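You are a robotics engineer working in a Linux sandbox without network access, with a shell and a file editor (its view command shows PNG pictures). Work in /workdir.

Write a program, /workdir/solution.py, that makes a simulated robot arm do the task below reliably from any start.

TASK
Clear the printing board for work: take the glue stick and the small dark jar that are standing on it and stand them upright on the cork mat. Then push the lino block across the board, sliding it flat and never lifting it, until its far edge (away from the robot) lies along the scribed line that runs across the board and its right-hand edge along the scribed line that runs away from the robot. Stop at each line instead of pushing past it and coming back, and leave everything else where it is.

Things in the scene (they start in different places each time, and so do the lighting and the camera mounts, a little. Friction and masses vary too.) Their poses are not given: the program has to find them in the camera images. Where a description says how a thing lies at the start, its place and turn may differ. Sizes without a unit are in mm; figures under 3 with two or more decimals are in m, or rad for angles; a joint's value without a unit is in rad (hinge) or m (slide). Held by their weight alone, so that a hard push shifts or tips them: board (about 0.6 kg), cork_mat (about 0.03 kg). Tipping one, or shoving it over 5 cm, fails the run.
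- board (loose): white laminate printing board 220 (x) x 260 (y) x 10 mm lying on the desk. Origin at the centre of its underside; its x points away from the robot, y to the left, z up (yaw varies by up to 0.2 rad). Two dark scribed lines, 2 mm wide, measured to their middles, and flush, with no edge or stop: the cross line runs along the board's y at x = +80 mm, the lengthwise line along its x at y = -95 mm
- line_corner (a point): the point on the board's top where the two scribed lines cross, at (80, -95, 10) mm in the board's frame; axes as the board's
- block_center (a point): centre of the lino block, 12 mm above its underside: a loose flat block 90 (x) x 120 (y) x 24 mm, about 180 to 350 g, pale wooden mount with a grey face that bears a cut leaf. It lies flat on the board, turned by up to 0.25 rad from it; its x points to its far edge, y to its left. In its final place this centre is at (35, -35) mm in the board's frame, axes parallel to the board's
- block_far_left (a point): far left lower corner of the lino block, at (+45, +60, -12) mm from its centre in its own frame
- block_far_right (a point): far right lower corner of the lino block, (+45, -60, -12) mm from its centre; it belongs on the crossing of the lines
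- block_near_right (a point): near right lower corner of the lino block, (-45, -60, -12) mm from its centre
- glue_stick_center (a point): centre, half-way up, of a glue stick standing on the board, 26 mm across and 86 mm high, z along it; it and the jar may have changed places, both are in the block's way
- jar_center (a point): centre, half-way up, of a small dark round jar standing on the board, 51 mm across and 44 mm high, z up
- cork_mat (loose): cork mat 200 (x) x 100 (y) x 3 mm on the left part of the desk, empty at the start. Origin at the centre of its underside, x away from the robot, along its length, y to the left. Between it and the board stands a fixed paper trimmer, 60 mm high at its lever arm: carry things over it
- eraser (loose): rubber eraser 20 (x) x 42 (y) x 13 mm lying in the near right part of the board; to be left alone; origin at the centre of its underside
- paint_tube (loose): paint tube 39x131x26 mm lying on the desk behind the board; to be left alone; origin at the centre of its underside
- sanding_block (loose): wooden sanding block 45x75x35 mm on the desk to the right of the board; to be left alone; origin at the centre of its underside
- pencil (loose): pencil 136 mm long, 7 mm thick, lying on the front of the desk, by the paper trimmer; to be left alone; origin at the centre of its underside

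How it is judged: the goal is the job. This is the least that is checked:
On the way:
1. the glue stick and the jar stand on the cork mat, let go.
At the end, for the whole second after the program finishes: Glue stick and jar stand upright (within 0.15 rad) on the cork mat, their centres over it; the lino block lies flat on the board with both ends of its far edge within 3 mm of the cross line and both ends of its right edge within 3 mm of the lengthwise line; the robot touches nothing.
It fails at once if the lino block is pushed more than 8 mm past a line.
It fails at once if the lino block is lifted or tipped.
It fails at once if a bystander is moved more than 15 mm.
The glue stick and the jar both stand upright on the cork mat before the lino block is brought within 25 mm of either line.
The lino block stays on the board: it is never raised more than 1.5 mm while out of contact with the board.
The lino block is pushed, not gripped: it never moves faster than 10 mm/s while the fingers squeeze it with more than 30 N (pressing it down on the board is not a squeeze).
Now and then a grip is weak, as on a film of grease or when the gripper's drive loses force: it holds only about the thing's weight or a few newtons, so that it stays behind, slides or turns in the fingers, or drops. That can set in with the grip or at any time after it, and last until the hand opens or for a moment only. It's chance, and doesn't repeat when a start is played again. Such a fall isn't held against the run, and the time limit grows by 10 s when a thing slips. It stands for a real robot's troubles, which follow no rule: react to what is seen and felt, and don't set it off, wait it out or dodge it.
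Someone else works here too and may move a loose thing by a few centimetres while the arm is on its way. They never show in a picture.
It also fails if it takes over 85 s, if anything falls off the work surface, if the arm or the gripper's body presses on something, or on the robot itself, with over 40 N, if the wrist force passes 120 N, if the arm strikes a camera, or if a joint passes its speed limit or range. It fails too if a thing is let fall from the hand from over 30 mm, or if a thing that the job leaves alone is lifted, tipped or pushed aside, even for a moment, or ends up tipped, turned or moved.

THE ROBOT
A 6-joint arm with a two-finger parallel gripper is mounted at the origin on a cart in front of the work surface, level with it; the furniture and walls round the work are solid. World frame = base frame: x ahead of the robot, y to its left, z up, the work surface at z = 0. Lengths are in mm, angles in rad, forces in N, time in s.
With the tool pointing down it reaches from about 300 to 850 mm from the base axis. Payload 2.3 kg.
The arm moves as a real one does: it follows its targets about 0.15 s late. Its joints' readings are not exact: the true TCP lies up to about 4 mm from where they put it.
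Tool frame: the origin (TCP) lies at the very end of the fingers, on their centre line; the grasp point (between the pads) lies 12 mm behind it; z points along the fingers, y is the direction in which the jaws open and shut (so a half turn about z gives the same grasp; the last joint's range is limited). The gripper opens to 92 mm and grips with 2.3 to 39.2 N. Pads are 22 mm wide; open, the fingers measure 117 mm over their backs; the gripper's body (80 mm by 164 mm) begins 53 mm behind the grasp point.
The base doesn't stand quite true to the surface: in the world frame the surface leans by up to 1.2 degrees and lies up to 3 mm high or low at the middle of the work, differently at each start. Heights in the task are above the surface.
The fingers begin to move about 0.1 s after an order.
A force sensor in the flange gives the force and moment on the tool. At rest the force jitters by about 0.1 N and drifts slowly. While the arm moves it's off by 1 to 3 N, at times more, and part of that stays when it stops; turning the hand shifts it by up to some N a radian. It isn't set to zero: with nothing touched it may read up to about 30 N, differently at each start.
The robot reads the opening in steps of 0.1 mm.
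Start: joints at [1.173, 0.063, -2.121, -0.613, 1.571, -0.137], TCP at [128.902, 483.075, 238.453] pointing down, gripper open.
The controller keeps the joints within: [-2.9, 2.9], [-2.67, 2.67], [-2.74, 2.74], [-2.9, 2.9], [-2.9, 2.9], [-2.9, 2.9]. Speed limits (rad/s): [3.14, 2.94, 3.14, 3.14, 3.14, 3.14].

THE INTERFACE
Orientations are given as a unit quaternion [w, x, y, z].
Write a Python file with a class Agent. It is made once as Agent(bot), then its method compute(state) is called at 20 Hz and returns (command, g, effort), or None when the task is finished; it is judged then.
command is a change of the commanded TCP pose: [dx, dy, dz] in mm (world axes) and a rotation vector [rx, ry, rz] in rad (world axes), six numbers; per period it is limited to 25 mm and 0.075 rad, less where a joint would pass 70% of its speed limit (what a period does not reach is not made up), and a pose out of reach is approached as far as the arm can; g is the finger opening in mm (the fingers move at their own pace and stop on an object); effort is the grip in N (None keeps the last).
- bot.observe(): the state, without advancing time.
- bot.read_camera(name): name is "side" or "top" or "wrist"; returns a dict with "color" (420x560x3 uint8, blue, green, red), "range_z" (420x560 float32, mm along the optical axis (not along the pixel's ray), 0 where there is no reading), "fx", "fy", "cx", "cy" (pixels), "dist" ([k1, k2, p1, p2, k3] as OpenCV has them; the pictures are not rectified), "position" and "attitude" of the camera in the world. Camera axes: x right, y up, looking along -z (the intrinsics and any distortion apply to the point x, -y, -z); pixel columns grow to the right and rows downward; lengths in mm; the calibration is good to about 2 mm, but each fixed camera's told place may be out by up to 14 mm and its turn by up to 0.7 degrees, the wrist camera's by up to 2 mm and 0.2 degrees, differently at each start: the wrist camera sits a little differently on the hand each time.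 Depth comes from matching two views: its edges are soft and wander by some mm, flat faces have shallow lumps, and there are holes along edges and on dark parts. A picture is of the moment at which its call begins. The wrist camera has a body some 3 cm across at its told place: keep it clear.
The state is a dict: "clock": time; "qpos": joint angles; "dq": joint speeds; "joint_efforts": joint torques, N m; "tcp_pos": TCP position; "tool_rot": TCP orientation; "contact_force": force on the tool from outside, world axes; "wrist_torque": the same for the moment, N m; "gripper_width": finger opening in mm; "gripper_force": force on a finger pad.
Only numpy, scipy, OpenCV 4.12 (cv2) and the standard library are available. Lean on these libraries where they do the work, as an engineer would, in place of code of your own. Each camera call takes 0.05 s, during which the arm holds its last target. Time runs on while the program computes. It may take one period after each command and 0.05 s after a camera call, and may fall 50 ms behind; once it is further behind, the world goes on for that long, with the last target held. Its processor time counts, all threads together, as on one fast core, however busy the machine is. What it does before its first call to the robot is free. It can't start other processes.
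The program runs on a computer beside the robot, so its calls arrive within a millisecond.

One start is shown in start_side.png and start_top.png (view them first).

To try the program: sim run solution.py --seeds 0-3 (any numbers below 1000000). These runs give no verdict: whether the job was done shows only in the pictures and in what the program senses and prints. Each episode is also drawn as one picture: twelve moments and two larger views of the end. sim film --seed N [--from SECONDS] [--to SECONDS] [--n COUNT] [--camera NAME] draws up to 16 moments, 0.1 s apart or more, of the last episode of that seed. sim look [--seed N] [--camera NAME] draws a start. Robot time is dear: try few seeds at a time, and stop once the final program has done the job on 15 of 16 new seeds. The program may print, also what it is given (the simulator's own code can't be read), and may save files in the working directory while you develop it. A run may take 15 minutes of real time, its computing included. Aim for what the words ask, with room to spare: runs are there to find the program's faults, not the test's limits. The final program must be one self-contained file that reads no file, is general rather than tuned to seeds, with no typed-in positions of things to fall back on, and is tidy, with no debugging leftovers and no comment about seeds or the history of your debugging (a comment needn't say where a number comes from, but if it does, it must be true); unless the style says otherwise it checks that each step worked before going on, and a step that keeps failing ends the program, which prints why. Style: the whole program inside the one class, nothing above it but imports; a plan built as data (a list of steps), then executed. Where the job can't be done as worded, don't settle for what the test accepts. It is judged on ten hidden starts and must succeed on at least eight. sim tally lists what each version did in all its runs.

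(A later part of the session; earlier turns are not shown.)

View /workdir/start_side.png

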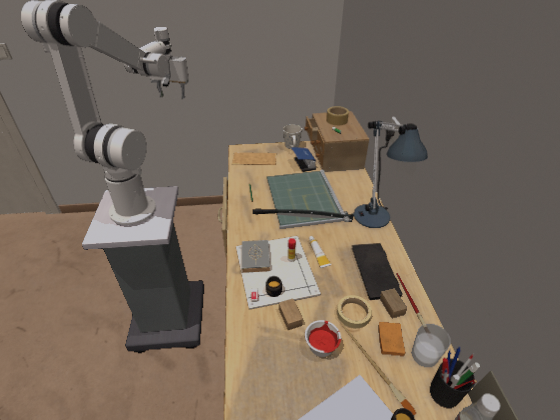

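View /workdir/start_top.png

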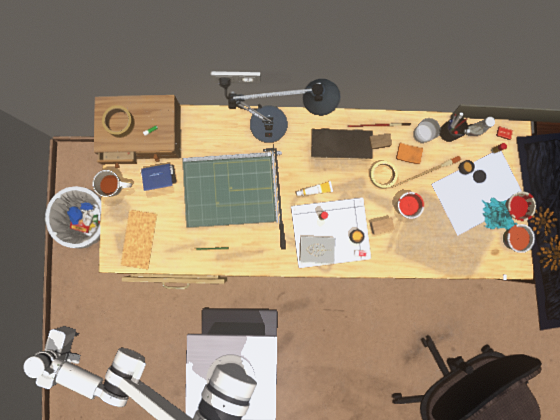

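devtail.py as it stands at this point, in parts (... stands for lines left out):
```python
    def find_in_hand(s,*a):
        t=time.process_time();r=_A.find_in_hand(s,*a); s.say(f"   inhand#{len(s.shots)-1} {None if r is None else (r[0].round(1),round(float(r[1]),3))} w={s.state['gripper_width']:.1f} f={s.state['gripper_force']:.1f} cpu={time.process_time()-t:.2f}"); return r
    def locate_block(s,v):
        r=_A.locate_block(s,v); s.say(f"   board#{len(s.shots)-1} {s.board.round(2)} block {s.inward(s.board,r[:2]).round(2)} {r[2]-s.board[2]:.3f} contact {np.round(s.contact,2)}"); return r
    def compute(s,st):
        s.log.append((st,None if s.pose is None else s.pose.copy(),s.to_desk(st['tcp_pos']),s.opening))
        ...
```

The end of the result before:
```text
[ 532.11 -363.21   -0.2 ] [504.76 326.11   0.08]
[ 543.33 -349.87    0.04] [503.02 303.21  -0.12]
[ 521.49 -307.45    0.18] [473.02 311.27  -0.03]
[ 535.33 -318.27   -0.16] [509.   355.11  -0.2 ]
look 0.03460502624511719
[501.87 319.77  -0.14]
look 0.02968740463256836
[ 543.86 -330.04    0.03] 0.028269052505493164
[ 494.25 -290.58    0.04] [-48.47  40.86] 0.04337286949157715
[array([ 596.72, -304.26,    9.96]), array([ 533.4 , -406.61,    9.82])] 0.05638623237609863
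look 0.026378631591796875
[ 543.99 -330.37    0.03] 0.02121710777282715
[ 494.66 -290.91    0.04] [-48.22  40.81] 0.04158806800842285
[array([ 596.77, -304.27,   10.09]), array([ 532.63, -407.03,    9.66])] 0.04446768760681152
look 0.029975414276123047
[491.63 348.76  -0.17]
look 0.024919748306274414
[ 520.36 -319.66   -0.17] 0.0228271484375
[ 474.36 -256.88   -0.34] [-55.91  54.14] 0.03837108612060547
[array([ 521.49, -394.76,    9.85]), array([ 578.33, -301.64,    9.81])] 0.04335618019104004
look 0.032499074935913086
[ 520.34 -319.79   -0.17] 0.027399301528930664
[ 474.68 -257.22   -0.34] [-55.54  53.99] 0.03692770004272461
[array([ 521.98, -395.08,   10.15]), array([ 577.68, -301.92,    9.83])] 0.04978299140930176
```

```bash
cd /workdir; cat solution.py devtail.py > dev.py; sim run dev.py --seeds 2-3
```

```text
seed 2: ran (72.82 s, 0.07 s of it while the program computed)
  peaks (forces smoothed over 0.04 s; joint_speed as a share of its limit): {'wrist_N': 11.03, 'joint_speed': 0.48}; upsets: ['cork_mat was moved 19 mm at 1.4 s']
  printed:
      0.1 s  done: find the board and the mat
      1.9 s  done: look at the mat
      4.2 s  done: measure the trimmer
      7.2 s     inhand#5 (array([ 0.1,  0. , 38.5]), 0.008) w=62.0 f=0.0 cpu=0.12
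      8.4 s     inhand#6 (array([ 0. ,  0. , 38.5]), 0.006) w=24.5 f=25.0 cpu=0.12
     11.7 s     inhand#8 (array([-0. ,  0. , 38.3]), 0.01) w=24.5 f=25.0 cpu=0.12
     13.0 s     inhand#9 (array([-0.2,  0. , 38.5]), 0.009) w=24.5 f=25.0 cpu=0.10
     16.6 s  done: stand the glue stick on the mat
     21.1 s     inhand#13 (array([0.1, 0. , 9.9]), -0.009) w=80.0 f=0.0 cpu=0.10
     22.3 s     inhand#14 (array([ 0.5,  0. , 10. ]), -0.019) w=48.5 f=25.0 cpu=0.09
     25.5 s     inhand#16 (array([0.2, 0. , 9.9]), -0.018) w=48.5 f=25.0 cpu=0.08
     27.1 s     inhand#17 (array([-0.,  0., 10.]), 0.005) w=48.5 f=25.0 cpu=0.10
     30.9 s  done: stand the jar on the mat
     31.6 s  done: check both on the mat
     34.2 s     board#21 [ 5.2159e+02 -3.1903e+02 -1.7000e-01] block [-55.58  53.55] -0.175 contact [11. 11.]
     42.5 s     board#23 [ 5.2164e+02 -3.1905e+02 -1.7000e-01] block [-21.39   4.83] -0.174 contact [11. 11.]
     42.5 s  done: slide the block clear of the trimmer
     48.0 s     board#25 [ 5.2167e+02 -3.1905e+02 -1.7000e-01] block [25.67 13.51] -0.005 contact [11. 11.]
     48.0 s  gaps [9.61 9.04] [48.3  48.73]
     48.0 s  done: push close to the cross line
     52.8 s     board#27 [ 5.2159e+02 -3.1905e+02 -1.7000e-01] block [25.94  5.82] -0.002 contact [ 9.92 11.  ]
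     59.9 s     board#29 [ 5.2162e+02 -3.1894e+02 -1.7000e-01] block [ 24.92 -24.68] -0.005 contact [ 9.92 11.  ]
     59.9 s  gaps [10.37  9.79] [10.1  10.54]
     59.9 s  done: push close to the lengthwise line
     66.8 s     board#31 [ 5.2160e+02 -3.1902e+02 -1.7000e-01] block [ 24.42 -34.17] -0.001 contact [9.92 9.15]
     66.8 s  gaps [10.66 10.51] [0.78 0.89]
     66.8 s  done: push to the lengthwise line
     71.4 s     board#33 [ 5.2162e+02 -3.1902e+02 -1.7000e-01] block [ 34.27 -34.21] -0.002 contact [9.92 9.  ]
     71.4 s  gaps [0.86 0.6 ] [0.7  0.89]
     71.4 s  done: push to the cross line
     71.4 s  far and right edge are short of their lines by [0.9 0.6 0.7 0.9] mm
     71.4 s  done: check the block
    saved r3246
seed 3: ran (65.59 s, 0.14 s of it while the program computed)
  peaks (forces smoothed over 0.04 s; joint_speed as a share of its limit): {'wrist_N': 8.7, 'joint_speed': 0.47}; upsets: ['cork_mat was moved 25 mm at 1.0 s']
  printed:
      0.1 s  done: find the board and the mat
      1.8 s  done: look at the mat
      4.1 s  done: measure the trimmer
      7.0 s     inhand#5 (array([ 0. ,  0. , 38.1]), 0.015) w=62.0 f=0.0 cpu=0.11
      8.2 s     inhand#6 (array([-0.4,  0. , 38.3]), 0.012) w=24.5 f=29.4 cpu=0.09
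     11.2 s     inhand#8 (array([-0. ,  0. , 37.9]), 0.01) w=24.6 f=18.9 cpu=0.13
     12.6 s     inhand#9 (array([-0.2,  0. , 38.1]), 0.01) w=24.6 f=18.9 cpu=0.13
     16.8 s  done: stand the glue stick on the mat
     21.7 s     inhand#13 (array([0.8, 0. , 9.8]), -0.028) w=80.0 f=0.0 cpu=0.09
     22.9 s     inhand#14 (array([0.8, 0. , 9.9]), -0.032) w=49.3 f=25.0 cpu=0.10
     26.1 s     inhand#16 (array([0.5, 0. , 9.7]), -0.017) w=49.3 f=25.0 cpu=0.09
     27.6 s     inhand#17 (array([0.7, 0. , 9.8]), -0.028) w=49.3 f=25.0 cpu=0.12
     31.5 s  done: stand the jar on the mat
     32.2 s  done: check both on the mat
     34.9 s     board#21 [ 5.4485e+02 -3.2984e+02  3.0000e-02] block [-48.16  40.02] 0.012 contact [11. 11.]
     40.8 s     board#23 [ 5.4497e+02 -3.2985e+02  3.0000e-02] block [-1.748e+01 -1.000e-02] 0.008 contact [11. 11.]
     40.8 s  done: slide the block clear of the trimmer
     46.0 s     board#25 [ 5.4504e+02 -3.2982e+02  3.0000e-02] block [27.18 -0.14] -0.001 contact [11. 11.]
     46.0 s  gaps [7.86 7.79] [34.84 34.89]
     46.0 s  done: push close to the cross line
     52.9 s     board#27 [ 5.4496e+02 -3.2985e+02  3.0000e-02] block [ 26.5  -24.07] -0.003 contact [11.39 11.  ]
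     52.9 s  gaps [8.65 8.35] [10.81 11.04]
     52.9 s  done: push close to the lengthwise line
     59.9 s     board#29 [ 5.450e+02 -3.298e+02  3.000e-02] block [ 26.43 -34.4 ] -0.001 contact [11.39  8.48]
     59.9 s  gaps [8.65 8.49] [0.54 0.66]
     59.9 s  done: push to the lengthwise line
     64.2 s     board#31 [ 5.4488e+02 -3.2979e+02  3.0000e-02] block [ 34.62 -34.14] -0.001 contact [11.39  8.47]
     64.2 s  gaps [0.46 0.29] [0.8  0.92]
     64.2 s  done: push to the cross line
     64.2 s  far and right edge are short of their lines by [0.5 0.3 0.8 0.9] mm
     64.2 s  done: check the block
    saved r37496
seed 2 drawn, picture: /workdir/pics/film_8_2.png
seed 3 drawn, picture: /workdir/pics/film_8_3.png
2 run
```

View /workdir/pics/film_8_2.png

```bash
cd /workdir; cat > plot.py <<'E'
from lib import *
import sys
log,shots=pickle.load(open(f'd/{sys.argv[1]}.pkl','rb'));t0,t1=map(float,sys.argv[2:4])
L=[l for l in log[1:] if t0<=l[0]['clock']<=t1];t=np.array([l[0]['clock'] for l in L])
F=np.array([l[0]['contact_force'] for l in L])-log[0][0]['contact_force']
P=np.array([l[2] for l in L]);C=np.array([l[1][:3] for l in L])
pan=[('F',F),('z',np.c_[P[:,2],C[:,2]]),('err',np.clip(P-C,-4,4)),('grip',np.array([[l[0]['gripper_width'],l[0]['gripper_force']] for l in L]))]
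im=np.full((1000,1800,3),255,np.uint8)
for k,(n,Y) in enumerate(pan):
    lo,hi=Y.min()-.1,Y.max()+.1
    for j in range(Y.shape[1]): cv2.polylines(im,[np.int32(np.c_[60+(t-t0)/(t1-t0)*1700,k*250+235-(Y[:,j]-lo)/(hi-lo)*220])],False,[(0,0,255),(0,160,0),(255,0,0)][j])
    for v in np.linspace(lo,hi,5): y=int(k*250+235-(v-lo)/(hi-lo)*220);cv2.putText(im,f'{v:.1f}',(0,y),0,.45,(0,0,0));cv2.line(im,(55,y),(1780,y),(225,225,225))
    cv2.putText(im,n,(70,k*250+30),0,.6,(0,0,0))
for x in np.arange(np.ceil(t0),t1,max(1,(t1-t0)//25)): X=int(60+(x-t0)/(t1-t0)*1700);cv2.putText(im,'%d'%x,(X,998),0,.45,(0,0,0));cv2.line(im,(X,0),(X,985),(235,235,235))
cv2.imwrite('a.png',im)
E
python3 plot.py r3246 33 60
cat > sheet.py <<'E'
from lib import *
import sys
log,shots=pickle.load(open(f'd/{sys.argv[1]}.pkl','rb'));ids=list(map(int,sys.argv[2:]));ims=[]
for i in ids:
    im=shots[i][1]['color'].copy();cv2.putText(im,f"#{i} {shots[i][2]['clock']:.1f}s",(5,410),0,.7,(255,255,255),2);ims.append(im)
while len(ims)%3: ims.append(ims[0]*0)
cv2.imwrite('b.png',np.vstack([np.hstack(ims[i:i+3]) for i in range(0,len(ims),3)]))
E
python3 sheet.py r3246 3 6 8 14 19 22 24 28 33
```

View /workdir/a.png

View /workdir/b.png

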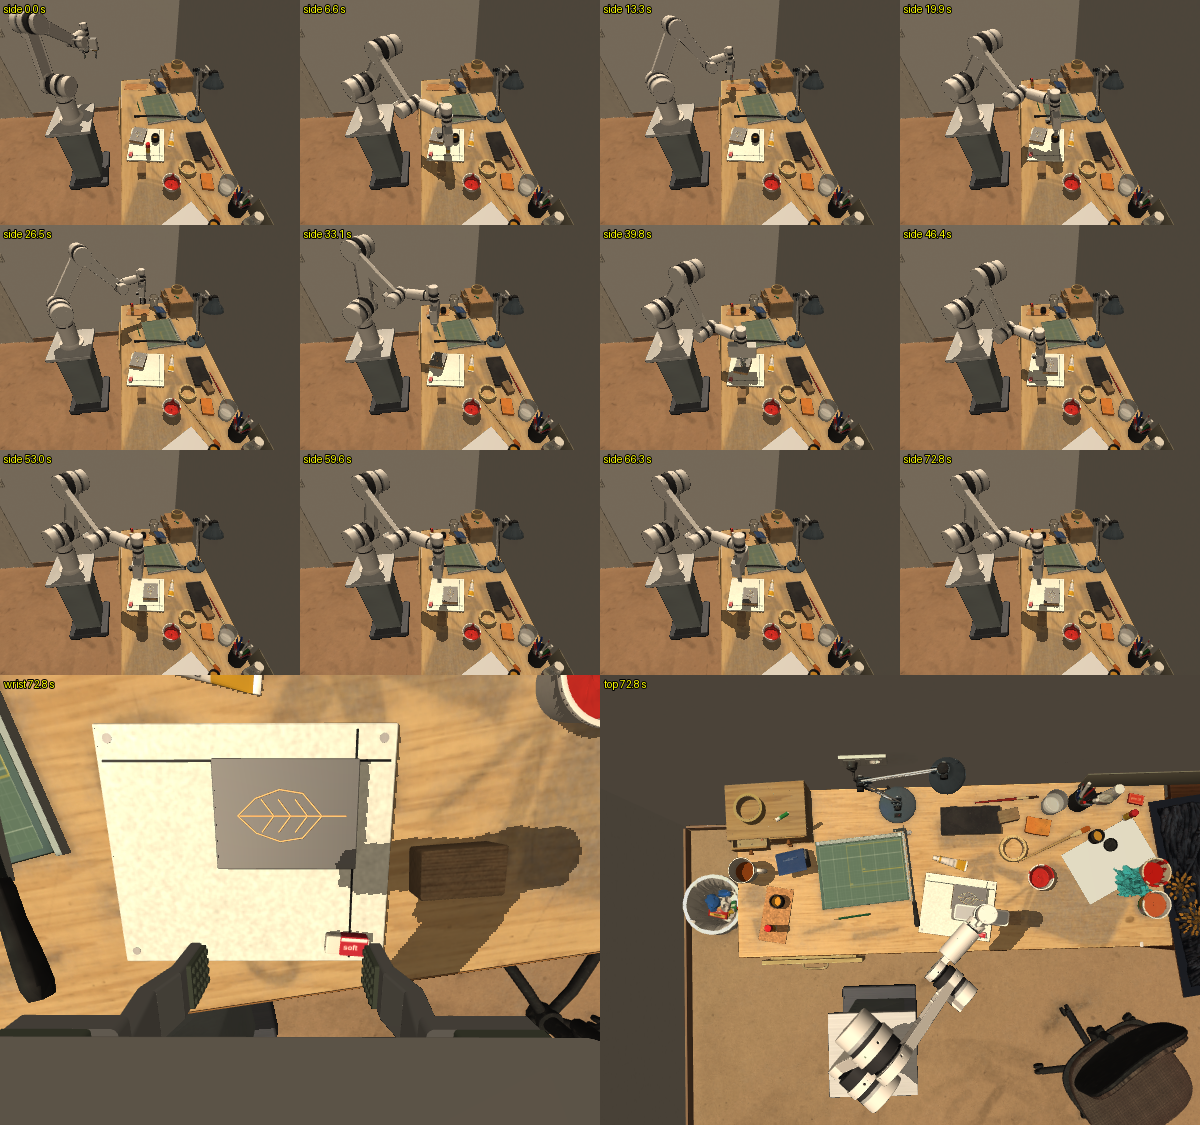

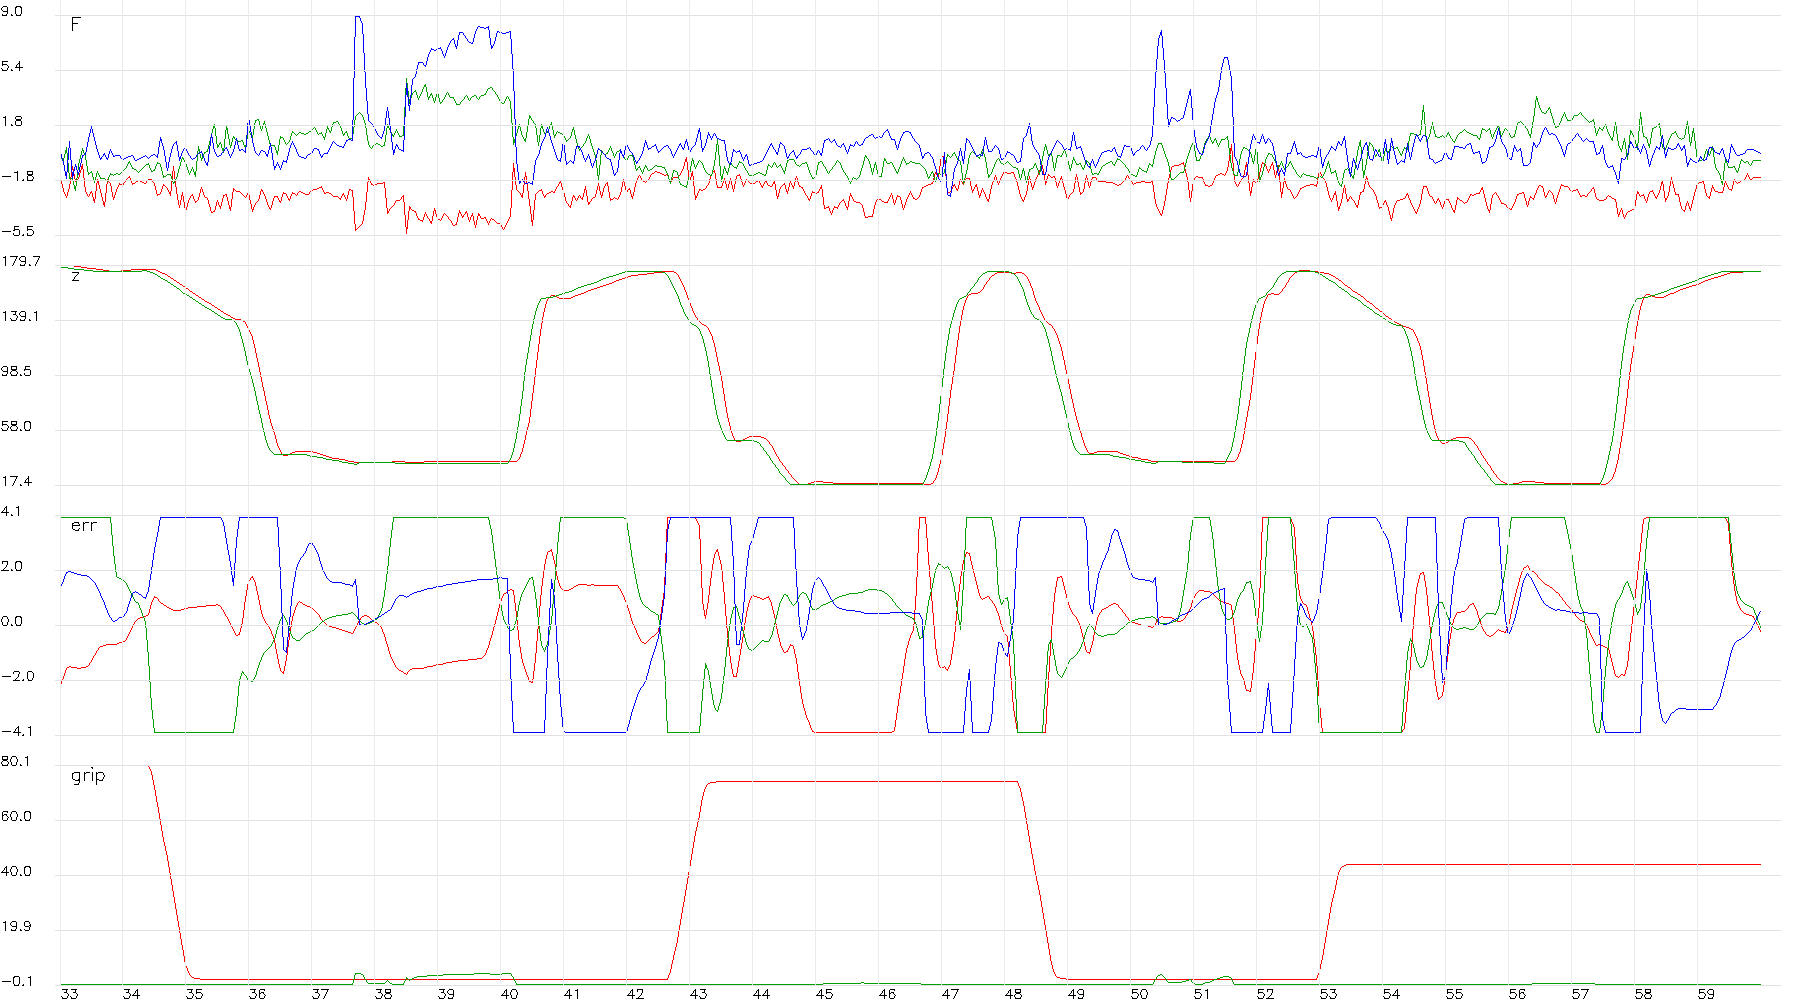

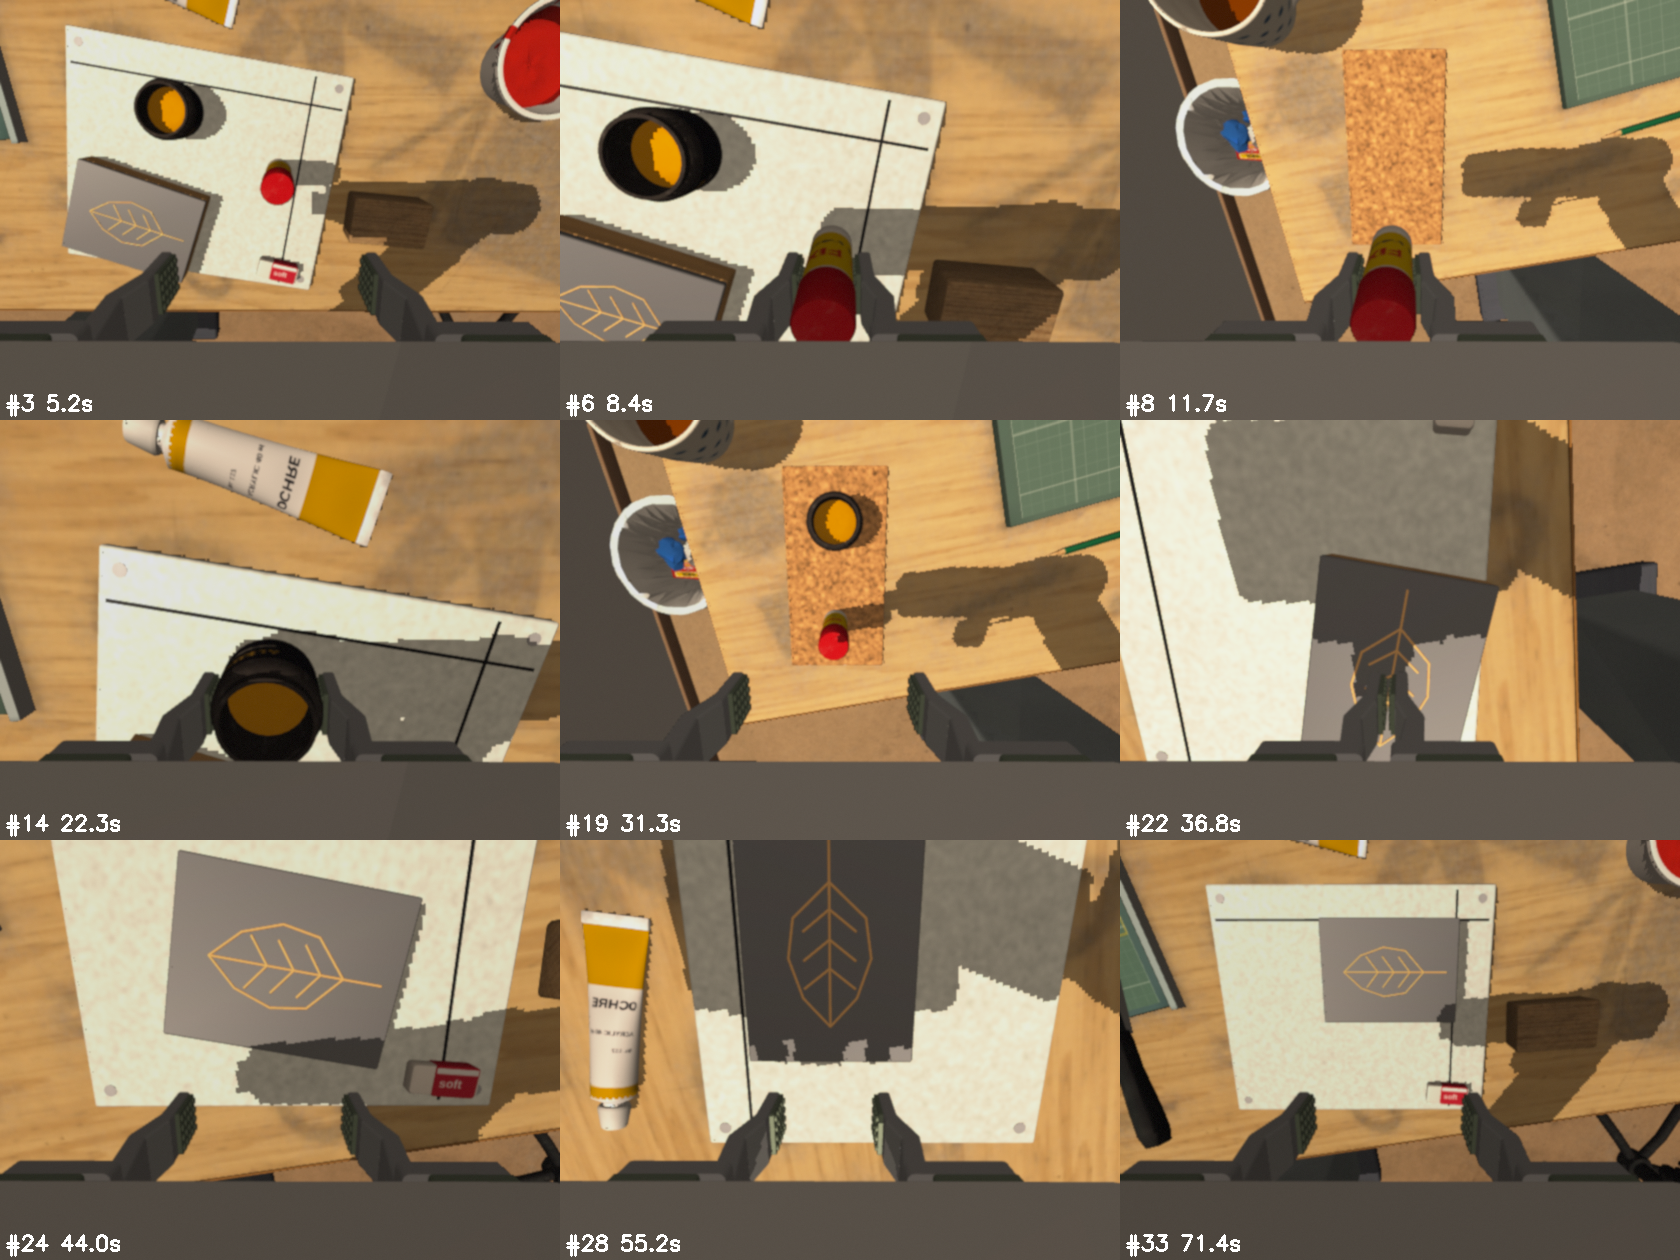

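```bash
cd /workdir; cat > ed.py <<'E'
s=open('solution.py').read()
def rep(a,b):
    global s
    assert s.count(a)==1,(s.count(a),a); s=s.replace(a,b)
def between(a,b,new):
    global s
    i=s.index(a); j=s.index(b,i) if b else len(s); s=s[:i]+new+s[j:]
rep("STAGING = np.array([-18.0, 0.0]) ","STAGING = np.array([-18.0, -4.0])")
rep("""    CRUISE = 175.0                          # fingertip height for travelling and looking
""","""    PADS = np.array([0.0, 0.0, -12.0])      # the grasp point, in the tool frame
    UP = np.array([0.0, 0.0, 1.0])
    CRUISE = 175.0                          # fingertip height for travelling and looking
""")
rep("""        self.board_view = None              # last survey, kept until the arm moves again
""","""        self.carry_height = self.CRUISE
        self.view = None                    # last survey, kept until the arm moves again
""")
rep("        self.placed = set()\n","")
rep("self.pose, self.sent, self.board_view = pose","self.pose, self.sent, self.view = pose")
rep("""            if self.state["contact_force"][2] - rest > force:
                yield self.command(np.r_[pose[:2], self.tcp()[2], pose[3:]])
""","""            if self.state["contact_force"][2] - rest > force:
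                yield self.command(np.r_[pose[:2], self.tcp()[2] - 0.7, pose[3:]])
""")
rep("""        view.hsv = cv2.cvtColor(view.color, cv2.COLOR_BGR2HSV)
""","""        view.hsv = cv2.cvtColor(view.color, cv2.COLOR_BGR2HSV)
        view.subject = None
""")
between("    def find_standing(","    # ---------------------------------------------------------------- steps: looking",'''    def find_standing(self, view, name):
        """The base point of a thing that stands upright in a view, or None."""
        thing = self.THINGS[name]
        for blob in self.blobs(self.marking(view, name) & view.flat & (view.height > 15), 60):
            mark = view.points[blob]
            top = np.percentile(mark[:, 2], 70)
            base = np.r_[mark[mark[:, 2] > top - 3, :2].mean(axis=0), top - thing.outline[0][1]]
            if not -4 < base[2] < 40 or np.linalg.norm(base) > self.REACH:
                continue
            near = np.linalg.norm(view.points[..., :2] - base[:2], axis=2) < thing.radius + 8
            points = self.thin(view.points[near & (view.height > base[2] + 26)], 400)
            if len(points) < 40:
                continue
            fit = least_squares(lambda at: self.misfit(name, points, at, self.UP), base,
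                                loss="cauchy", max_nfev=25)
            crown = points[(fit.fun < 2.5) & (points[:, 2] > fit.x[2] + thing.height - 7), :2]
            if np.mean(fit.fun < 2.5) > 0.55 and len(crown) > 15 \\
                    and 1.2 < np.ptp(crown, axis=0).max() / thing.radius < 2.4:
                return fit.x
        return None

    def find_lying(self, view, name):
        """(base point, axis) of a thing that lies on its side in a view, or None."""
        thing = self.THINGS[name]
        radius = thing.outline[-2][0]
        if name == "glue stick":
            seeds, seed_height = self.marking(view, name) & view.flat, thing.height - 14
        else:
            filled = np.where(view.valid, np.maximum(view.height, 0), 200).astype(np.float32)
            span = int(80 * view.lens[0, 0] / (self.to_desk(view.position)[2] - 50))
            ground = cv2.morphologyEx(filled, cv2.MORPH_OPEN, np.ones((span, span)))
            seeds = (view.hsv[..., 2] < 85) & (view.height > ground + 36) & (view.height < 85)
            seeds, seed_height = cv2.morphologyEx(np.uint8(seeds), cv2.MORPH_OPEN, np.ones((9, 9))), 20

        def placing(guess):
            axis = np.stack([np.cos(guess[..., 3]), np.sin(guess[..., 3]), 0 * guess[..., 3]], axis=-1)
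            return guess[..., :3] - seed_height * axis, axis

        for blob in self.blobs(seeds, 60):
            mark = view.points[blob]
            top = np.percentile(mark[:, 2], 90)
            seed = np.r_[mark[mark[:, 2] > top - 6, :2].mean(axis=0), top - radius]
            if not -4 < seed[2] - radius < 40 or np.ptp(mark[:, :2], axis=0).max() > 75 \\
                    or np.linalg.norm(seed) > self.REACH:
                continue
            near = np.linalg.norm(view.points - seed, axis=2) < seed_height + radius * 0.8
            near &= view.height > seed[2] - radius * 0.35
            points = self.thin(view.points[near], 500)
            guesses = np.c_[np.tile(seed, (48, 1)), np.linspace(0, 2 * np.pi, 48, endpoint=False)]
            best = guesses[np.minimum(self.misfit(name, points, *placing(guesses)), 4).mean(1).argmin()]
            points = points[self.misfit(name, points, *placing(best)) < 10]
            fit = min((least_squares(lambda guess: self.misfit(name, points, *placing(guess)), start,
                                     loss="cauchy", x_scale=[1, 1, 1, 0.03], max_nfev=25)
                       for start in (best, best + [0, 0, 0, np.pi])), key=lambda result: result.cost)
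            base, axis = placing(fit.x)
            along = (points[fit.fun < 2] - base) @ axis
            covered = np.histogram(along, 6, (0, thing.height))[0] > 0.04 * len(along)
            if np.mean(fit.fun < 2) > 0.6 and covered.sum() >= 5:
                return base, axis
        return None

    def find(self, view, name):
        """(base point, axis) of a thing, standing or lying, or None. Notes where it is."""
        base = self.find_standing(view, name)
        found = self.find_lying(view, name) if base is None else (base, self.UP)
        if found:
            self.seen[name] = (found[0] + found[1] * self.THINGS[name].height / 2)[:2]
        return found

    def find_in_hand(self, name, tilt):
        """(base point in the tool frame, tilt) of the thing between the fingers, or None."""
        thing, view = self.THINGS[name], self.look()
        between = (np.abs(view.tool[..., 1]) < thing.radius * 0.65) & view.valid
        between &= np.linalg.norm(view.tool - self.PADS, axis=2) < thing.height
        floor = view.flat & (np.linalg.norm(view.tool - self.PADS, axis=2) < thing.height + 25)
        if self.pose[2] < 110 and floor.any():
            between &= view.height > np.percentile(view.height[floor], 35) + 4
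        points = self.thin(view.tool[between], 120)
        if len(points) < 40:
            return None

        def placing(guess):
            aside, hold, angle = np.moveaxis(guess, -1, 0)
            axis = np.stack([np.sin(angle), 0 * angle, -np.cos(angle)], axis=-1)
            normal = np.stack([np.cos(angle), 0 * angle, np.sin(angle)], axis=-1)
            return self.PADS + aside[..., None] * normal - hold[..., None] * axis, axis

        guesses = np.meshgrid(np.arange(-12, 13, 4.0), np.arange(10, thing.height + 12, 5.0),
                              tilt + np.arange(-0.9, 0.91, 0.15))
        guesses = np.stack(guesses, axis=-1).reshape(-1, 3)
        best = guesses[np.minimum(self.misfit(name, points, *placing(guesses)), 5).mean(1).argmin()]
        fit = least_squares(lambda guess: self.misfit(name, points, *placing(guess)), best,
                            loss="cauchy", x_scale=[1, 1, 0.03], max_nfev=25)
        if np.mean(fit.fun < 2.5) < 0.5:
            return None
        return placing(fit.x)[0], fit.x[2]

''')
rep("    UP = np.array([0.0, 0.0, 1.0])\n","    UP = np.array([0.0, 0.0, 1.0])\n    REACH = 830.0\n")
rep("axis=2) < 800)","axis=2) < self.REACH)")
between("    def survey_mat(","    # ---------------------------------------------------------------- steps: the block",'''    def survey_mat(self):
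        """Measures the mat from above, unless that has just been done."""
        if self.view is None or self.view.subject != "mat":
            above = self.outward(self.mat, [-35, 0])
            height = self.carry_height if self.held else self.CRUISE + 10
            yield from self.travel([*above, height, self.mat[2], 0])
            for higher in (False, True):
                if higher:
                    yield from self.shift([0, 0, 90])
                view = self.look(level=True)
                raised = np.abs(cv2.medianBlur(view.height, 5) - self.MAT_TOP - 0.4) < 1.8
                mat = self.rectangle(view.points, raised & view.valid, self.MAT, 14, opening=7)
                if mat is not None:
                    break
            else:
                raise RuntimeError("the mat was not found")
            self.mat, self.view, view.subject = mat, view, "mat"
        return self.view

    def measure_trimmer(self):
        """Records the trimmer's raised lever, which the hand and its load must clear."""
        above = self.outward(self.board, [-15, 60])
        yield from self.travel([*above, self.CRUISE + 70, self.board[2], 0])
        view = self.look(level=True)
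        self.board = self.locate_board(view)
        tall = self.obstacles(view, 55)
        ahead, left = self.inward(self.board, tall[:, :2]).T
        self.trimmer = tall[(left > self.BOARD[1] / 2 - 15) & (ahead < self.BOARD[0] / 2 + 60)]
        if len(self.trimmer) < 30:
            raise RuntimeError("the trimmer's lever was not found")
        hanging = max(thing.hold for thing in self.THINGS.values())
        self.carry_height = max(self.CRUISE + 10, np.percentile(self.trimmer[:, 2], 99) + hanging + 28)
        for name in self.THINGS:
            if not self.find(view, name):
                raise RuntimeError(f"the {name} was not found")

    def survey_board(self, axis):
        """Measures board and block with the hand turned as for the push towards a line."""
        if self.view is None or self.view.subject != axis:
            above = self.outward(self.board, [(-30, -40), (40, 18)][axis])
            yield from self.travel([*above, self.CRUISE, self.board[2] - axis * np.pi / 2, 0])
            view = self.look(level=True)
            try:
                self.board = self.locate_board(view)
            except RuntimeError:
                yield from self.shift([0, 0, 80])
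                self.board = self.locate_board(self.look(level=True))
                raise
            self.block = self.locate_block(view)
            self.view, view.subject = view, axis
        return self.view

    def search(self, name):
        """Looks for a thing where it was last seen, then from higher up along the way."""
        self.opening = self.OPEN
        between = (self.board[:2] + self.mat[:2]) / 2
        for place in (None, self.seen[name], between, self.mat[:2], self.board[:2]):
            if place is not None:
                yield from self.travel([*place, self.CRUISE + 130, 0, 0])
                if not self.find(self.look(level=True), name):
                    continue
            yield from self.travel([*self.seen[name] - [25, 0], self.CRUISE, 0, 0])
            view = self.look(level=True)
            found = self.find(view, name)
            if found:
                return view, *found
        raise RuntimeError(f"the {name} was not found")

    # ---------------------------------------------------------------- steps: clearing

    def transfer(self, name):
        if not self.held:
            view, base, axis = yield from self.search(name)
            if axis[2] < 1 or not self.on_mat(name, base):
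                yield from self.pick(name, view, base, axis)
        if self.held:
            yield from self.place()
        view = yield from self.survey_mat()
        if not self.on_mat(name, self.find_standing(view, name)):
            raise RuntimeError(f"the {name} does not stand on the mat")

    def on_mat(self, name, base):
        return base is not None and abs(base[2] - self.MAT_TOP) < 4 \\
            and self.outside(self.mat, self.MAT, base[:2]) < -0.8 * self.THINGS[name].radius

    def choose_grasp(self, name, view, base, axis):
        """The hand pose with most room. A lying thing is taken at a slant, from its top end."""
        thing = self.THINGS[name]
        pads = base + axis * (thing.hold - self.PADS[2])
        if axis[2] == 1:
            floor = base[2]
            turns = [(yaw, 0.0, 2 * abs(yaw)) for yaw in np.arange(-1.6, 1.61, 0.2)]
        else:
            floor = base[2] - thing.radius
            pads[2] = max(pads[2], floor + 18)
            arm = self.state["qpos"][0]
            heading = (np.arctan2(axis[1], axis[0]) - arm + np.pi) % (2 * np.pi) - np.pi
            yaw = arm + np.clip(heading, -2.65, 2.65)       # the last joint's range
            turns = [(yaw, -0.7, 0), (yaw, -0.55, 2), (yaw, -0.4, 4)]
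        others = np.vstack([self.obstacles(view, floor + 6), self.trimmer])
        others = others[np.linalg.norm(others[:, :2] - pads[:2], axis=1) < 170]
        others = others[self.misfit(name, others, base, axis) > 6]
        options = []
        for yaw, pitch, cost in turns:
            pose = np.r_[pads, yaw, pitch]
            pose[:3] -= self.hand_rot(pose) @ self.PADS
            room = min(self.clearance(others, pose + [0, 0, up, 0, 0], thing.opening)
                       for up in ((0, 40, 80) if pitch else (0,)))
            if room > 2:
                options.append((min(room, 16) - cost, pose))
        if not options:
            raise RuntimeError(f"there is no room for the fingers round the {name}")
        return max(options, key=lambda option: option[0])[1]

    def pick(self, name, view, base, axis):
        thing = self.THINGS[name]
        grasp = self.choose_grasp(name, view, base, axis)
        tilt = grasp[4] + np.arccos(axis[2])
        centre = base + axis * thing.height / 2
        self.opening = thing.opening
        if grasp[4] or base[2] > self.BOARD_TOP + 5:
            yield from self.move([*grasp[:2], self.CRUISE - 20, *grasp[3:]], settle=False)
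        yield from self.move(grasp + [0, 0, 75, 0, 0], limit=20)
        again = self.find(self.look(), name)
        moved = again and again[0] + again[1] * thing.height / 2 - centre
        if not again or np.linalg.norm(moved) > 8 or again[1] @ axis < 0.9:
            raise RuntimeError(f"the {name} is no longer as it was")
        grasp[:2] += moved[:2]
        yield from self.move(grasp, speed=130, accel=700, limit=9)
        inside = self.find_in_hand(name, tilt)
        expected = (centre + moved - grasp[:3]) @ self.hand_rot(grasp) \\
            - np.array([np.sin(tilt), 0, -np.cos(tilt)]) * thing.height / 2
        if not grasp[4] and (not inside or abs(inside[0][0]) > 7):
            raise RuntimeError(f"the {name} is not between the fingers")

        yield from self.set_fingers(0.0)
        width = self.state["gripper_width"]
        if abs(width - 2 * thing.radius) > 8:
            yield from self.set_fingers(thing.opening)
            raise RuntimeError(f"the fingers closed to {width:.0f} mm, not on the {name}")
        self.held = SimpleNamespace(name=name, width=width, base=expected, tilt=tilt)
        for height, speed in ((grasp[2] + 15, 80), (self.carry_height, 350)):
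            yield from self.move([*grasp[:2], height, *grasp[3:]], speed=speed, accel=900, settle=False)
            yield from self.wait(0.15)
            slid, turned = self.track_held()
            if (slid > 6 or turned > 0.15) and not grasp[4] and turned < 0.15 \\
                    or self.state["gripper_force"] < self.GRIP / 4:
                yield from self.set_down(grasp[2] + max(self.held.base[2] - expected[2], 0))
                raise RuntimeError(f"the grip on the {name} is weak")

    def track_held(self):
        """Measures how the thing sits in the hand now. Returns how far it slid and turned."""
        held = self.held
        self.check_grip()
        base, tilt = self.find_in_hand(held.name, held.tilt) or (held.base, held.tilt)
        change = np.linalg.norm(base - held.base), abs(tilt - held.tilt)
        held.base, held.tilt = base, tilt
        return change

    def set_down(self, height):
        """Lowers the held thing until it is carried, expected at a TCP height, and lets go."""
        if self.pose[2] > height + 6:
            yield from self.move([*self.pose[:2], height + 6, *self.pose[3:]], speed=160, accel=600)
        yield from self.touch_down(height - 4, 14, 3.5)
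        thing, self.held = self.THINGS[self.held.name], None
        yield from self.set_fingers(thing.opening)

    def place(self):
        held, thing = self.held, self.THINGS[self.held.name]
        view = yield from self.survey_mat()
        self.track_held()
        others = self.obstacles(view, 12)
        others = others[np.linalg.norm(others - self.pose[:3], axis=1) > 80]

        def landing(along, yaw):
            pitch = np.clip(held.tilt, -1.2, 1.2) if abs(held.tilt) > 0.05 else 0.0
            pose = np.r_[self.outward(self.mat, [along, 0]), self.MAT_TOP, self.mat[2] + yaw, pitch]
            pose[:3] -= self.hand_rot(pose) @ held.base
            return pose

        def room(along, yaw):
            apart = np.linalg.norm(others[:, :2] - self.outward(self.mat, [along, 0]), axis=1)
            return min(apart.min(initial=99) - thing.radius, 18,
                       *(self.clearance(others, landing(along, yaw) + [0, 0, up, 0, 0], thing.opening)
                         for up in (0, 40)))

        side = -1 if held.name == "glue stick" else 1
        spots = [(along * side, yaw) for yaw in (0, 0.8, 1.4, -1.4) for along in (48, -48, 62, -62)]
        spot = next((spot for spot in spots if room(*spot) >= 18), None) \\
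            or max(spots, key=lambda spot: room(*spot))
        if room(*spot) < 4:
            raise RuntimeError("there is no room on the mat")
        self.seen[held.name] = self.outward(self.mat, [spot[0], 0])
        yield from self.move(landing(*spot) + [0, 0, 105, 0, 0], accel=1100, settle=False)
        yield from self.move(landing(*spot) + [0, 0, 25, 0, 0], accel=1000, limit=20)
        self.track_held()
        goal = landing(*spot)
        yield from self.move(goal + [0, 0, 6, 0, 0], speed=100, accel=500, limit=20)
        yield from self.set_down(goal[2])
        if goal[4]:
            yield from self.shift(self.hand_rot(goal) @ [0, 0, -45], speed=200, settle=False)

    def check_mat(self):
        for name in self.THINGS:
            view = yield from self.survey_mat()
            if self.held or not self.on_mat(name, self.find_standing(view, name)):
                yield from self.transfer(name)
                raise RuntimeError(f"the {name} had to be stood on the mat again")

''')
between("    def make_room(",None,'''    def make_room(self):
        """Slides the block by its top to where the hand fits between it and the trimmer."""
        view = yield from self.survey_board(self.CROSS)
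        centre = self.inward(self.board, self.block[:2])
        if centre[1] < self.STAGING[1] + 12:
            return
        goal = self.outward(self.board, [max(centre[0], self.STAGING[0]), self.STAGING[1]])
        travel = goal - self.block[:2]
        hands = [np.r_[self.block[:2], self.BLOCK_TOP, self.board[2] - yaw, 0]
                 for yaw in (0, 0.5, 1.0, np.pi / 2)]
        hand = max(hands, key=lambda pose: min(self.clearance(self.trimmer, pose, 0), 20))
        self.require_way(view, travel, hand, 0)

        self.opening = 2.0
        yield from self.move(hand + [0, 0, 110, 0, 0], settle=False)
        yield from self.move(hand + [0, 0, 7, 0, 0], speed=220, accel=700, limit=12)
        self.require_block_in_place()
        rest = self.state["contact_force"][2]
        if not (yield from self.touch_down(self.BLOCK_TOP - 6, 10, 3.0)):
            raise RuntimeError("the fingers did not meet the block's top")
        path = self.profile(self.pose + np.r_[travel, 0, 0, 0], 50, 200)
        for pose in [self.pose] * 6 + list(path) + [path[-1]] * 3:
            press = self.state["contact_force"][2] - rest
            if press > 3 * self.PRESS:
                raise RuntimeError("the fingers press too hard on the block")
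            height = self.pose[2] + np.clip(0.025 * (press - self.PRESS), -0.15, 0.4)
            yield self.command(np.r_[pose[:2], height, pose[3:]])

        yield from self.survey_board(self.CROSS)
        if self.inward(self.board, self.block[:2])[1] > self.STAGING[1] + 12:
            raise RuntimeError("the block did not come along")

    def push_start(self, axis, opening):
        """The hand pose just behind the block, both fingers square to a line."""
        yaw = self.board[2] - axis * np.pi / 2
        skew = self.block[2] - self.board[2]
        rear = self.block[:2] - self.BLOCK[axis] / 2 * self.turn(yaw + skew)[:, 0]
        behind = self.FINGER + abs(np.tan(skew)) * (opening / 2 + 13) + 7
        return np.r_[rear - behind * self.turn(yaw)[:, 0], self.BOARD_TOP + 8, yaw, 0]

    def push(self, axis, short, tolerance):
        """Pushes with both fingers, which squares the block, until it is `short` of a line.

        Each push measures where the fingers really meet the block, so the next one stops true.
        """
        view = yield from self.survey_board(axis)
        if self.gaps(axis).max() < short + tolerance:
            return
        opening = self.BLOCK[1 - axis] - 46
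        if self.clearance(self.trimmer, self.push_start(axis, opening), opening) < 6:
            yield from self.make_room()
            view = yield from self.survey_board(axis)
        if self.contact[axis] is None or self.gaps(axis).max() > 25:
            aim = max(short, min(self.RESERVE, self.gaps(axis).mean() / 2))
        else:
            aim = short
        start = self.push_start(axis, opening)
        ahead = self.turn(start[3])[:, 0]
        self.require_way(view, ahead * (self.gaps(axis).min() - aim), start, opening)
        line = self.outward(self.board, self.LINES) @ ahead
        stop = line - aim - self.BLOCK[axis] - (self.contact[axis] or self.FINGER)

        self.opening = opening
        yield from self.move([*start[:2], 140, *start[3:]], settle=False)
        yield from self.move(start + [0, 0, 26, 0, 0], speed=300, accel=1100, limit=15)
        self.require_block_in_place()
        yield from self.move(start, speed=80, accel=600, limit=8, settle=False)
        yield from self.shift([*ahead * (stop - start[:2] @ ahead), 0],
                              speed=50 if aim > 3 else 22, accel=120, limit=14)
        reached = self.tcp()[:2] @ ahead
        yield from self.shift([*ahead * -6, 0], speed=60, accel=600, settle=False)

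        yield from self.survey_board(axis)
        gaps = self.gaps(axis)
        line = self.outward(self.board, self.LINES) @ ahead
        contact = line - gaps.mean() - self.BLOCK[axis] - reached
        if abs(contact - self.FINGER) < 6:
            self.contact[axis] = contact
        if gaps.max() > short + tolerance:
            raise RuntimeError(f"the block is still {gaps.max():.1f} mm short of the line")

    def check_block(self):
        """Pushes on where an edge is short. A block past a line is not brought back."""
        yield from self.survey_board(self.CROSS)
        for axis in (self.LENGTHWISE, self.CROSS):
            if self.gaps(axis).max() > 1.8:
                yield from self.push(axis, 0.0, 1.3)
        gaps = np.r_[self.gaps(self.CROSS), self.gaps(self.LENGTHWISE)]
        self.say(f"the far and right edges' ends are {gaps.round(1)} mm short of their lines")
        if np.abs(gaps).max() > 2.5:
            raise RuntimeError("the block does not lie along the lines")
''')
rep("(self.CROSS, 8.0, 6.0)","(self.CROSS, self.RESERVE, 7.0)")
rep("(self.LENGTHWISE, 8.0, 6.0)","(self.LENGTHWISE, self.RESERVE, 7.0)")
rep("(self.LENGTHWISE, 0.3, 1.2)","(self.LENGTHWISE, 0.0, 1.5)")
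rep("(self.CROSS, 0.3, 1.2)","(self.CROSS, 0.0, 1.5)")
rep("self.contact = [self.FINGER] * 2    # TCP","self.contact = [None, None]         # TCP")
rep("    GRIP = 25.0\n","    GRIP = 25.0\n    PRESS = 9.0                             # on the block's top, to slide it\n")
rep("\n    # outline:","    RESERVE = 8.0                           # a first push stops this far short of its line\n\n    # outline:")
rep("def rectangle(self, points, mask, size, slack, what, opening=5):\n        \"\"\"Pose of the rectangle of a given size that a mask shows.","def rectangle(self, points, mask, size, slack, opening=5):\n        \"\"\"Pose of the rectangle of a given size that a mask shows, or None.")
rep("""        raise RuntimeError(f"the {what} was not found")
""","        return None\n")
rep("""                               self.BOARD, 12, "board")
""","""                               self.BOARD, 12)
        if board is None:
            raise RuntimeError("the board was not found")
""")
rep("""self.BLOCK, 10, "block", opening=7)
""","""self.BLOCK, 10, opening=7)
        if block is None:
            raise RuntimeError("the block was not found")
""")
rep("""45, "board", opening=3)""","45, opening=3)")
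rep("""35, "mat", opening=3)
        yield from self.wait(self.DT)
""","""35, opening=3)
        yield from self.wait(self.DT)
        if self.board is None or self.mat is None:
            raise RuntimeError("the top camera does not show both the board and the mat")
""")
rep("""            if (slid > 6 or turned > 0.15) and not grasp[4] and turned < 0.15 \\
                    or self.state["gripper_force"] < self.GRIP / 4:
""","""            weak = slid > 6 and not grasp[4] or self.state["gripper_force"] < self.GRIP / 4
            if weak and turned < 0.12:      # one that has turned would topple if put back
""")
open('solution.py','w').write(s)
t=open('devtail.py').read().replace("contact {np.round(s.contact,2)}","contact {[c and round(float(c),2) for c in s.contact]}").replace("{s.board.round(2)}","{s.board.round(2).tolist()}")
t=t.replace("    def locate_block","""    def find(s,v,n):
        r=_A.find(s,v,n); s.say(f"   find#{len(s.shots)-1} {n} {r and (r[0].round(1),r[1].round(2))}"); return r
    def locate_block""")
open('devtail.py','w').write(t)
E
python3 ed.py; cat solution.py devtail.py > dev.py; sim run dev.py --seeds 10-13
```

```text
seed 10: ran (1.7 s)
  peaks (forces smoothed over 0.04 s; joint_speed as a share of its limit): {'wrist_N': 0.01, 'joint_speed': 0.0}
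  printed:
      0.1 s  find the board and the mat, attempt 1: the top camera does not show both the board and the mat
      0.2 s  find the board and the mat, attempt 2: the top camera does not show both the board and the mat
      0.3 s  find the board and the mat, attempt 3: the top camera does not show both the board and the mat
      0.4 s  find the board and the mat, attempt 4: the top camera does not show both the board and the mat
      0.4 s  giving up: could not find the board and the mat
    saved r28431
seed 11: ran (68.23 s, 0.13 s of it while the program computed)
  peaks (forces smoothed over 0.04 s; joint_speed as a share of its limit): {'wrist_N': 11.42, 'joint_speed': 0.45}
  printed:
      0.1 s  done: find the board and the mat
      1.8 s  done: look at the mat
      4.2 s     find#2 glue stick (array([ 586.9, -336.4,    9.8]), array([0., 0., 1.]))
      4.2 s     find#2 jar (array([ 513.9, -415.2,    8.6]), array([0., 0., 1.]))
      4.2 s  done: measure the trimmer
      5.2 s     find#3 glue stick (array([ 588.3, -337.8,    9.6]), array([0., 0., 1.]))
      6.0 s     find#4 glue stick (array([ 588.7, -338. ,    9.9]), array([0., 0., 1.]))
      7.2 s     inhand#5 (array([ 0.4,  0. , 38.4]), 0.007) w=62.0 f=0.0 cpu=0.12
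      8.1 s     inhand#6 (array([-0.1,  0. , 38.6]), 0.011) w=24.5 f=25.0 cpu=0.11
      9.1 s     inhand#7 (array([-0.4,  0. , 38.6]), 0.013) w=24.5 f=25.0 cpu=0.10
     11.3 s     inhand#9 (array([-0.1,  0. , 38.4]), 0.012) w=24.5 f=25.0 cpu=0.10
     12.8 s     inhand#10 (array([-0.4,  0. , 38.7]), 0.014) w=24.5 f=25.0 cpu=0.12
     16.2 s  done: stand the glue stick on the mat
     18.7 s     find#12 jar (array([ 515.5, -416.1,    7. ]), array([0., 0., 1.]))
     19.6 s     find#13 jar (array([ 515.8, -416.4,    9. ]), array([0., 0., 1.]))
     20.8 s     inhand#14 (array([0.6, 0. , 7.2]), -0.016) w=80.0 f=0.0 cpu=0.10
     21.6 s     inhand#15 (array([-0.2,  0. , 23. ]), -0.006) w=49.1 f=3.9 cpu=0.10
     22.7 s  stand the jar on the mat, attempt 1: the grip on the jar is weak
     24.1 s     find#16 jar (array([ 515.7, -414.8,    7.5]), array([0., 0., 1.]))
     24.9 s     find#17 jar (array([ 516.1, -415.3,    8.5]), array([0., 0., 1.]))
     26.1 s     inhand#18 (array([0.4, 0. , 7.6]), -0.006) w=80.0 f=0.0 cpu=0.11
     26.9 s     inhand#19 (array([0.3, 0. , 8. ]), -0.004) w=49.0 f=25.0 cpu=0.10
     27.9 s     inhand#20 (array([0.5, 0. , 8.1]), -0.021) w=49.0 f=25.0 cpu=0.13
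     30.6 s     inhand#22 (array([0.6, 0. , 7.8]), -0.017) w=49.0 f=25.0 cpu=0.11
     32.2 s     inhand#23 (array([0.4, 0. , 7.9]), -0.011) w=49.0 f=25.0 cpu=0.09
     35.7 s  done: stand the jar on the mat
     35.7 s  done: check both on the mat
     38.0 s     board#25 [528.66, -336.82, -0.19] block [-46.2   51.44] 0.004 contact [None, None]
     44.5 s     board#27 [528.82, -336.84, -0.19] block [-16.33  -3.  ] 0.014 contact [None, None]
     44.5 s  done: slide the block clear of the trimmer
     49.4 s     board#29 [528.83, -336.85, -0.19] block [25.04 -3.16] -0.002 contact [None, None]
     49.4 s  done: push close to the cross line
     51.3 s     board#30 [529.75, -336.08, -0.19] block [25.03 -3.38] -0.002 contact [9.28, None]
     56.0 s     board#32 [529.75, -335.98, -0.19] block [ 24.12 -24.89] -0.001 contact [9.28, None]
     56.0 s  done: push close to the lengthwise line
     60.4 s     board#34 [529.74, -336.02, -0.19] block [ 23.61 -33.91] -0.001 contact [9.28, 9.54]
     60.4 s  done: push to the lengthwise line
     62.3 s     board#35 [528.75, -336.81, -0.19] block [ 23.55 -33.97] -0.001 contact [9.28, 9.17]
     66.8 s     board#37 [528.75, -336.83, -0.19] block [ 34.77 -33.77] -0.000 contact [9.28, 9.17]
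     66.8 s  done: push to the cross line
     66.8 s  the far and right edges' ends are [0.3 0.2 1.2 1.3] mm short of their lines
     66.8 s  done: check the block
    saved r61332
seed 12: ran (20.85 s)
  peaks (forces smoothed over 0.04 s; joint_speed as a share of its limit): {'wrist_N': 9.23, 'joint_speed': 0.49}
  printed:
      0.1 s  done: find the board and the mat
      1.8 s  done: look at the mat
      3.8 s     find#2 glue stick (array([ 518.5, -392.3,    9.9]), array([0., 0., 1.]))
      3.8 s     find#2 jar (array([ 581.4, -322.2,    7.5]), array([0., 0., 1.]))
      3.8 s  done: measure the trimmer
      4.8 s     find#3 glue stick (array([ 520.4, -394.6,    9.8]), array([0., 0., 1.]))
      6.2 s     find#4 glue stick (array([ 519.1, -392.8,    9.9]), array([0., 0., 1.]))
      7.3 s     inhand#5 (array([-1.6,  0. , 38.3]), 0.015) w=62.0 f=0.0 cpu=0.13
      8.3 s     inhand#6 (array([-1.3,  0. , 38.6]), 0.008) w=24.6 f=24.9 cpu=0.12
      9.2 s     inhand#7 (array([-1.5,  0. , 38.5]), 0.011) w=24.6 f=24.9 cpu=0.11
     11.7 s     inhand#9 (array([-1.7,  0. , 38.3]), 0.015) w=24.6 f=24.9 cpu=0.12
     13.2 s     inhand#10 (array([-1.8,  0. , 38.5]), 0.017) w=24.6 f=24.9 cpu=0.09
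     16.5 s  done: stand the glue stick on the mat
     18.6 s     find#12 jar (array([ 582.3, -322. ,    7.5]), array([0., 0., 1.]))
     18.6 s  stand the jar on the mat, attempt 1: there is no room for the fingers round the jar
     19.0 s     find#13 jar (array([ 582.1, -322.1,    7.9]), array([0., 0., 1.]))
     19.0 s  stand the jar on the mat, attempt 2: there is no room for the fingers round the jar
     19.2 s     find#14 jar (array([ 582.1, -322. ,    7.5]), array([0., 0., 1.]))
     19.2 s  stand the jar on the mat, attempt 3: there is no room for the fingers round the jar
     19.5 s     find#15 jar (array([ 582.4, -322.1,    8. ]), array([0., 0., 1.]))
     19.5 s  stand the jar on the mat, attempt 4: there is no room for the fingers round the jar
     19.5 s  giving up: could not stand the jar on the mat
    saved r37265
seed 13: ran (52.56 s, 0.56 s of it while the program computed)
  peaks (forces smoothed over 0.04 s; joint_speed as a share of its limit): {'wrist_N': 9.87, 'joint_speed': 0.33}; upsets: ['cork_mat was moved 32 mm at 1.0 s']
  printed:
      0.1 s  done: find the board and the mat
      1.9 s  done: look at the mat
      4.0 s     find#2 glue stick (array([ 543.5, -407.2,   10.1]), array([0., 0., 1.]))
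      4.0 s     find#2 jar (array([ 604.8, -308.8,    7.6]), array([0., 0., 1.]))
      4.0 s  done: measure the trimmer
      5.1 s     find#3 glue stick (array([ 546.2, -409.6,   10. ]), array([0., 0., 1.]))
      6.0 s     find#4 glue stick (array([ 546.4, -409.3,    9.9]), array([0., 0., 1.]))
      7.1 s     inhand#5 (array([-0. ,  0. , 38.7]), 0.006) w=62.0 f=0.0 cpu=0.11
      8.1 s     inhand#6 (array([-0.4,  0. , 38.9]), 0.01) w=24.6 f=25.0 cpu=0.11
      9.0 s     inhand#7 (array([ 0.,  0., 39.]), 0.004) w=24.6 f=25.0 cpu=0.12
     11.4 s     inhand#9 (array([-0.2,  0. , 38.6]), 0.007) w=24.6 f=25.0 cpu=0.14
     12.8 s     inhand#10 (array([-0.6,  0. , 38.9]), 0.011) w=24.6 f=25.0 cpu=0.13
     16.2 s  done: stand the glue stick on the mat
     18.6 s     find#12 jar None
     19.7 s     find#13 jar (array([ 604.2, -307.3,    8.4]), array([0., 0., 1.]))
     20.8 s     find#14 jar None
     22.2 s     find#15 jar None
     23.7 s     find#16 jar None
     25.9 s     find#17 jar None
     25.9 s  stand the jar on the mat, attempt 1: the jar was not found
     26.9 s     find#18 jar None
     28.1 s     find#19 jar (array([ 604.8, -307.1,    5.3]), array([0., 0., 1.]))
     29.1 s     find#20 jar None
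     30.6 s     find#21 jar None
     32.1 s     find#22 jar None
     34.5 s     find#23 jar None
     34.5 s  stand the jar on the mat, attempt 2: the jar was not found
     35.5 s     find#24 jar None
     36.6 s     find#25 jar (array([ 604.9, -306.7,    5.9]), array([0., 0., 1.]))
     37.6 s     find#26 jar None
     39.2 s     find#27 jar None
     40.7 s     find#28 jar None
     42.8 s     find#29 jar None
     42.8 s  stand the jar on the mat, attempt 3: the jar was not found
     43.9 s     find#30 jar None
     45.0 s     find#31 jar (array([ 605.1, -307.2,    5.2]), array([0., 0., 1.]))
     46.0 s     find#32 jar None
     47.5 s     find#33 jar None
     49.0 s     find#34 jar None
     51.1 s     find#35 jar None
     51.1 s  stand the jar on the mat, attempt 4: the jar was not found
     51.1 s  giving up: could not stand the jar on the mat
    saved r23892
seed 10 drawn, picture: /workdir/pics/film_12_10.png
seed 11 drawn, picture: /workdir/pics/film_12_11.png
seed 12 drawn, picture: /workdir/pics/film_12_12.png
seed 13 drawn, picture: /workdir/pics/film_12_13.png
4 run
```

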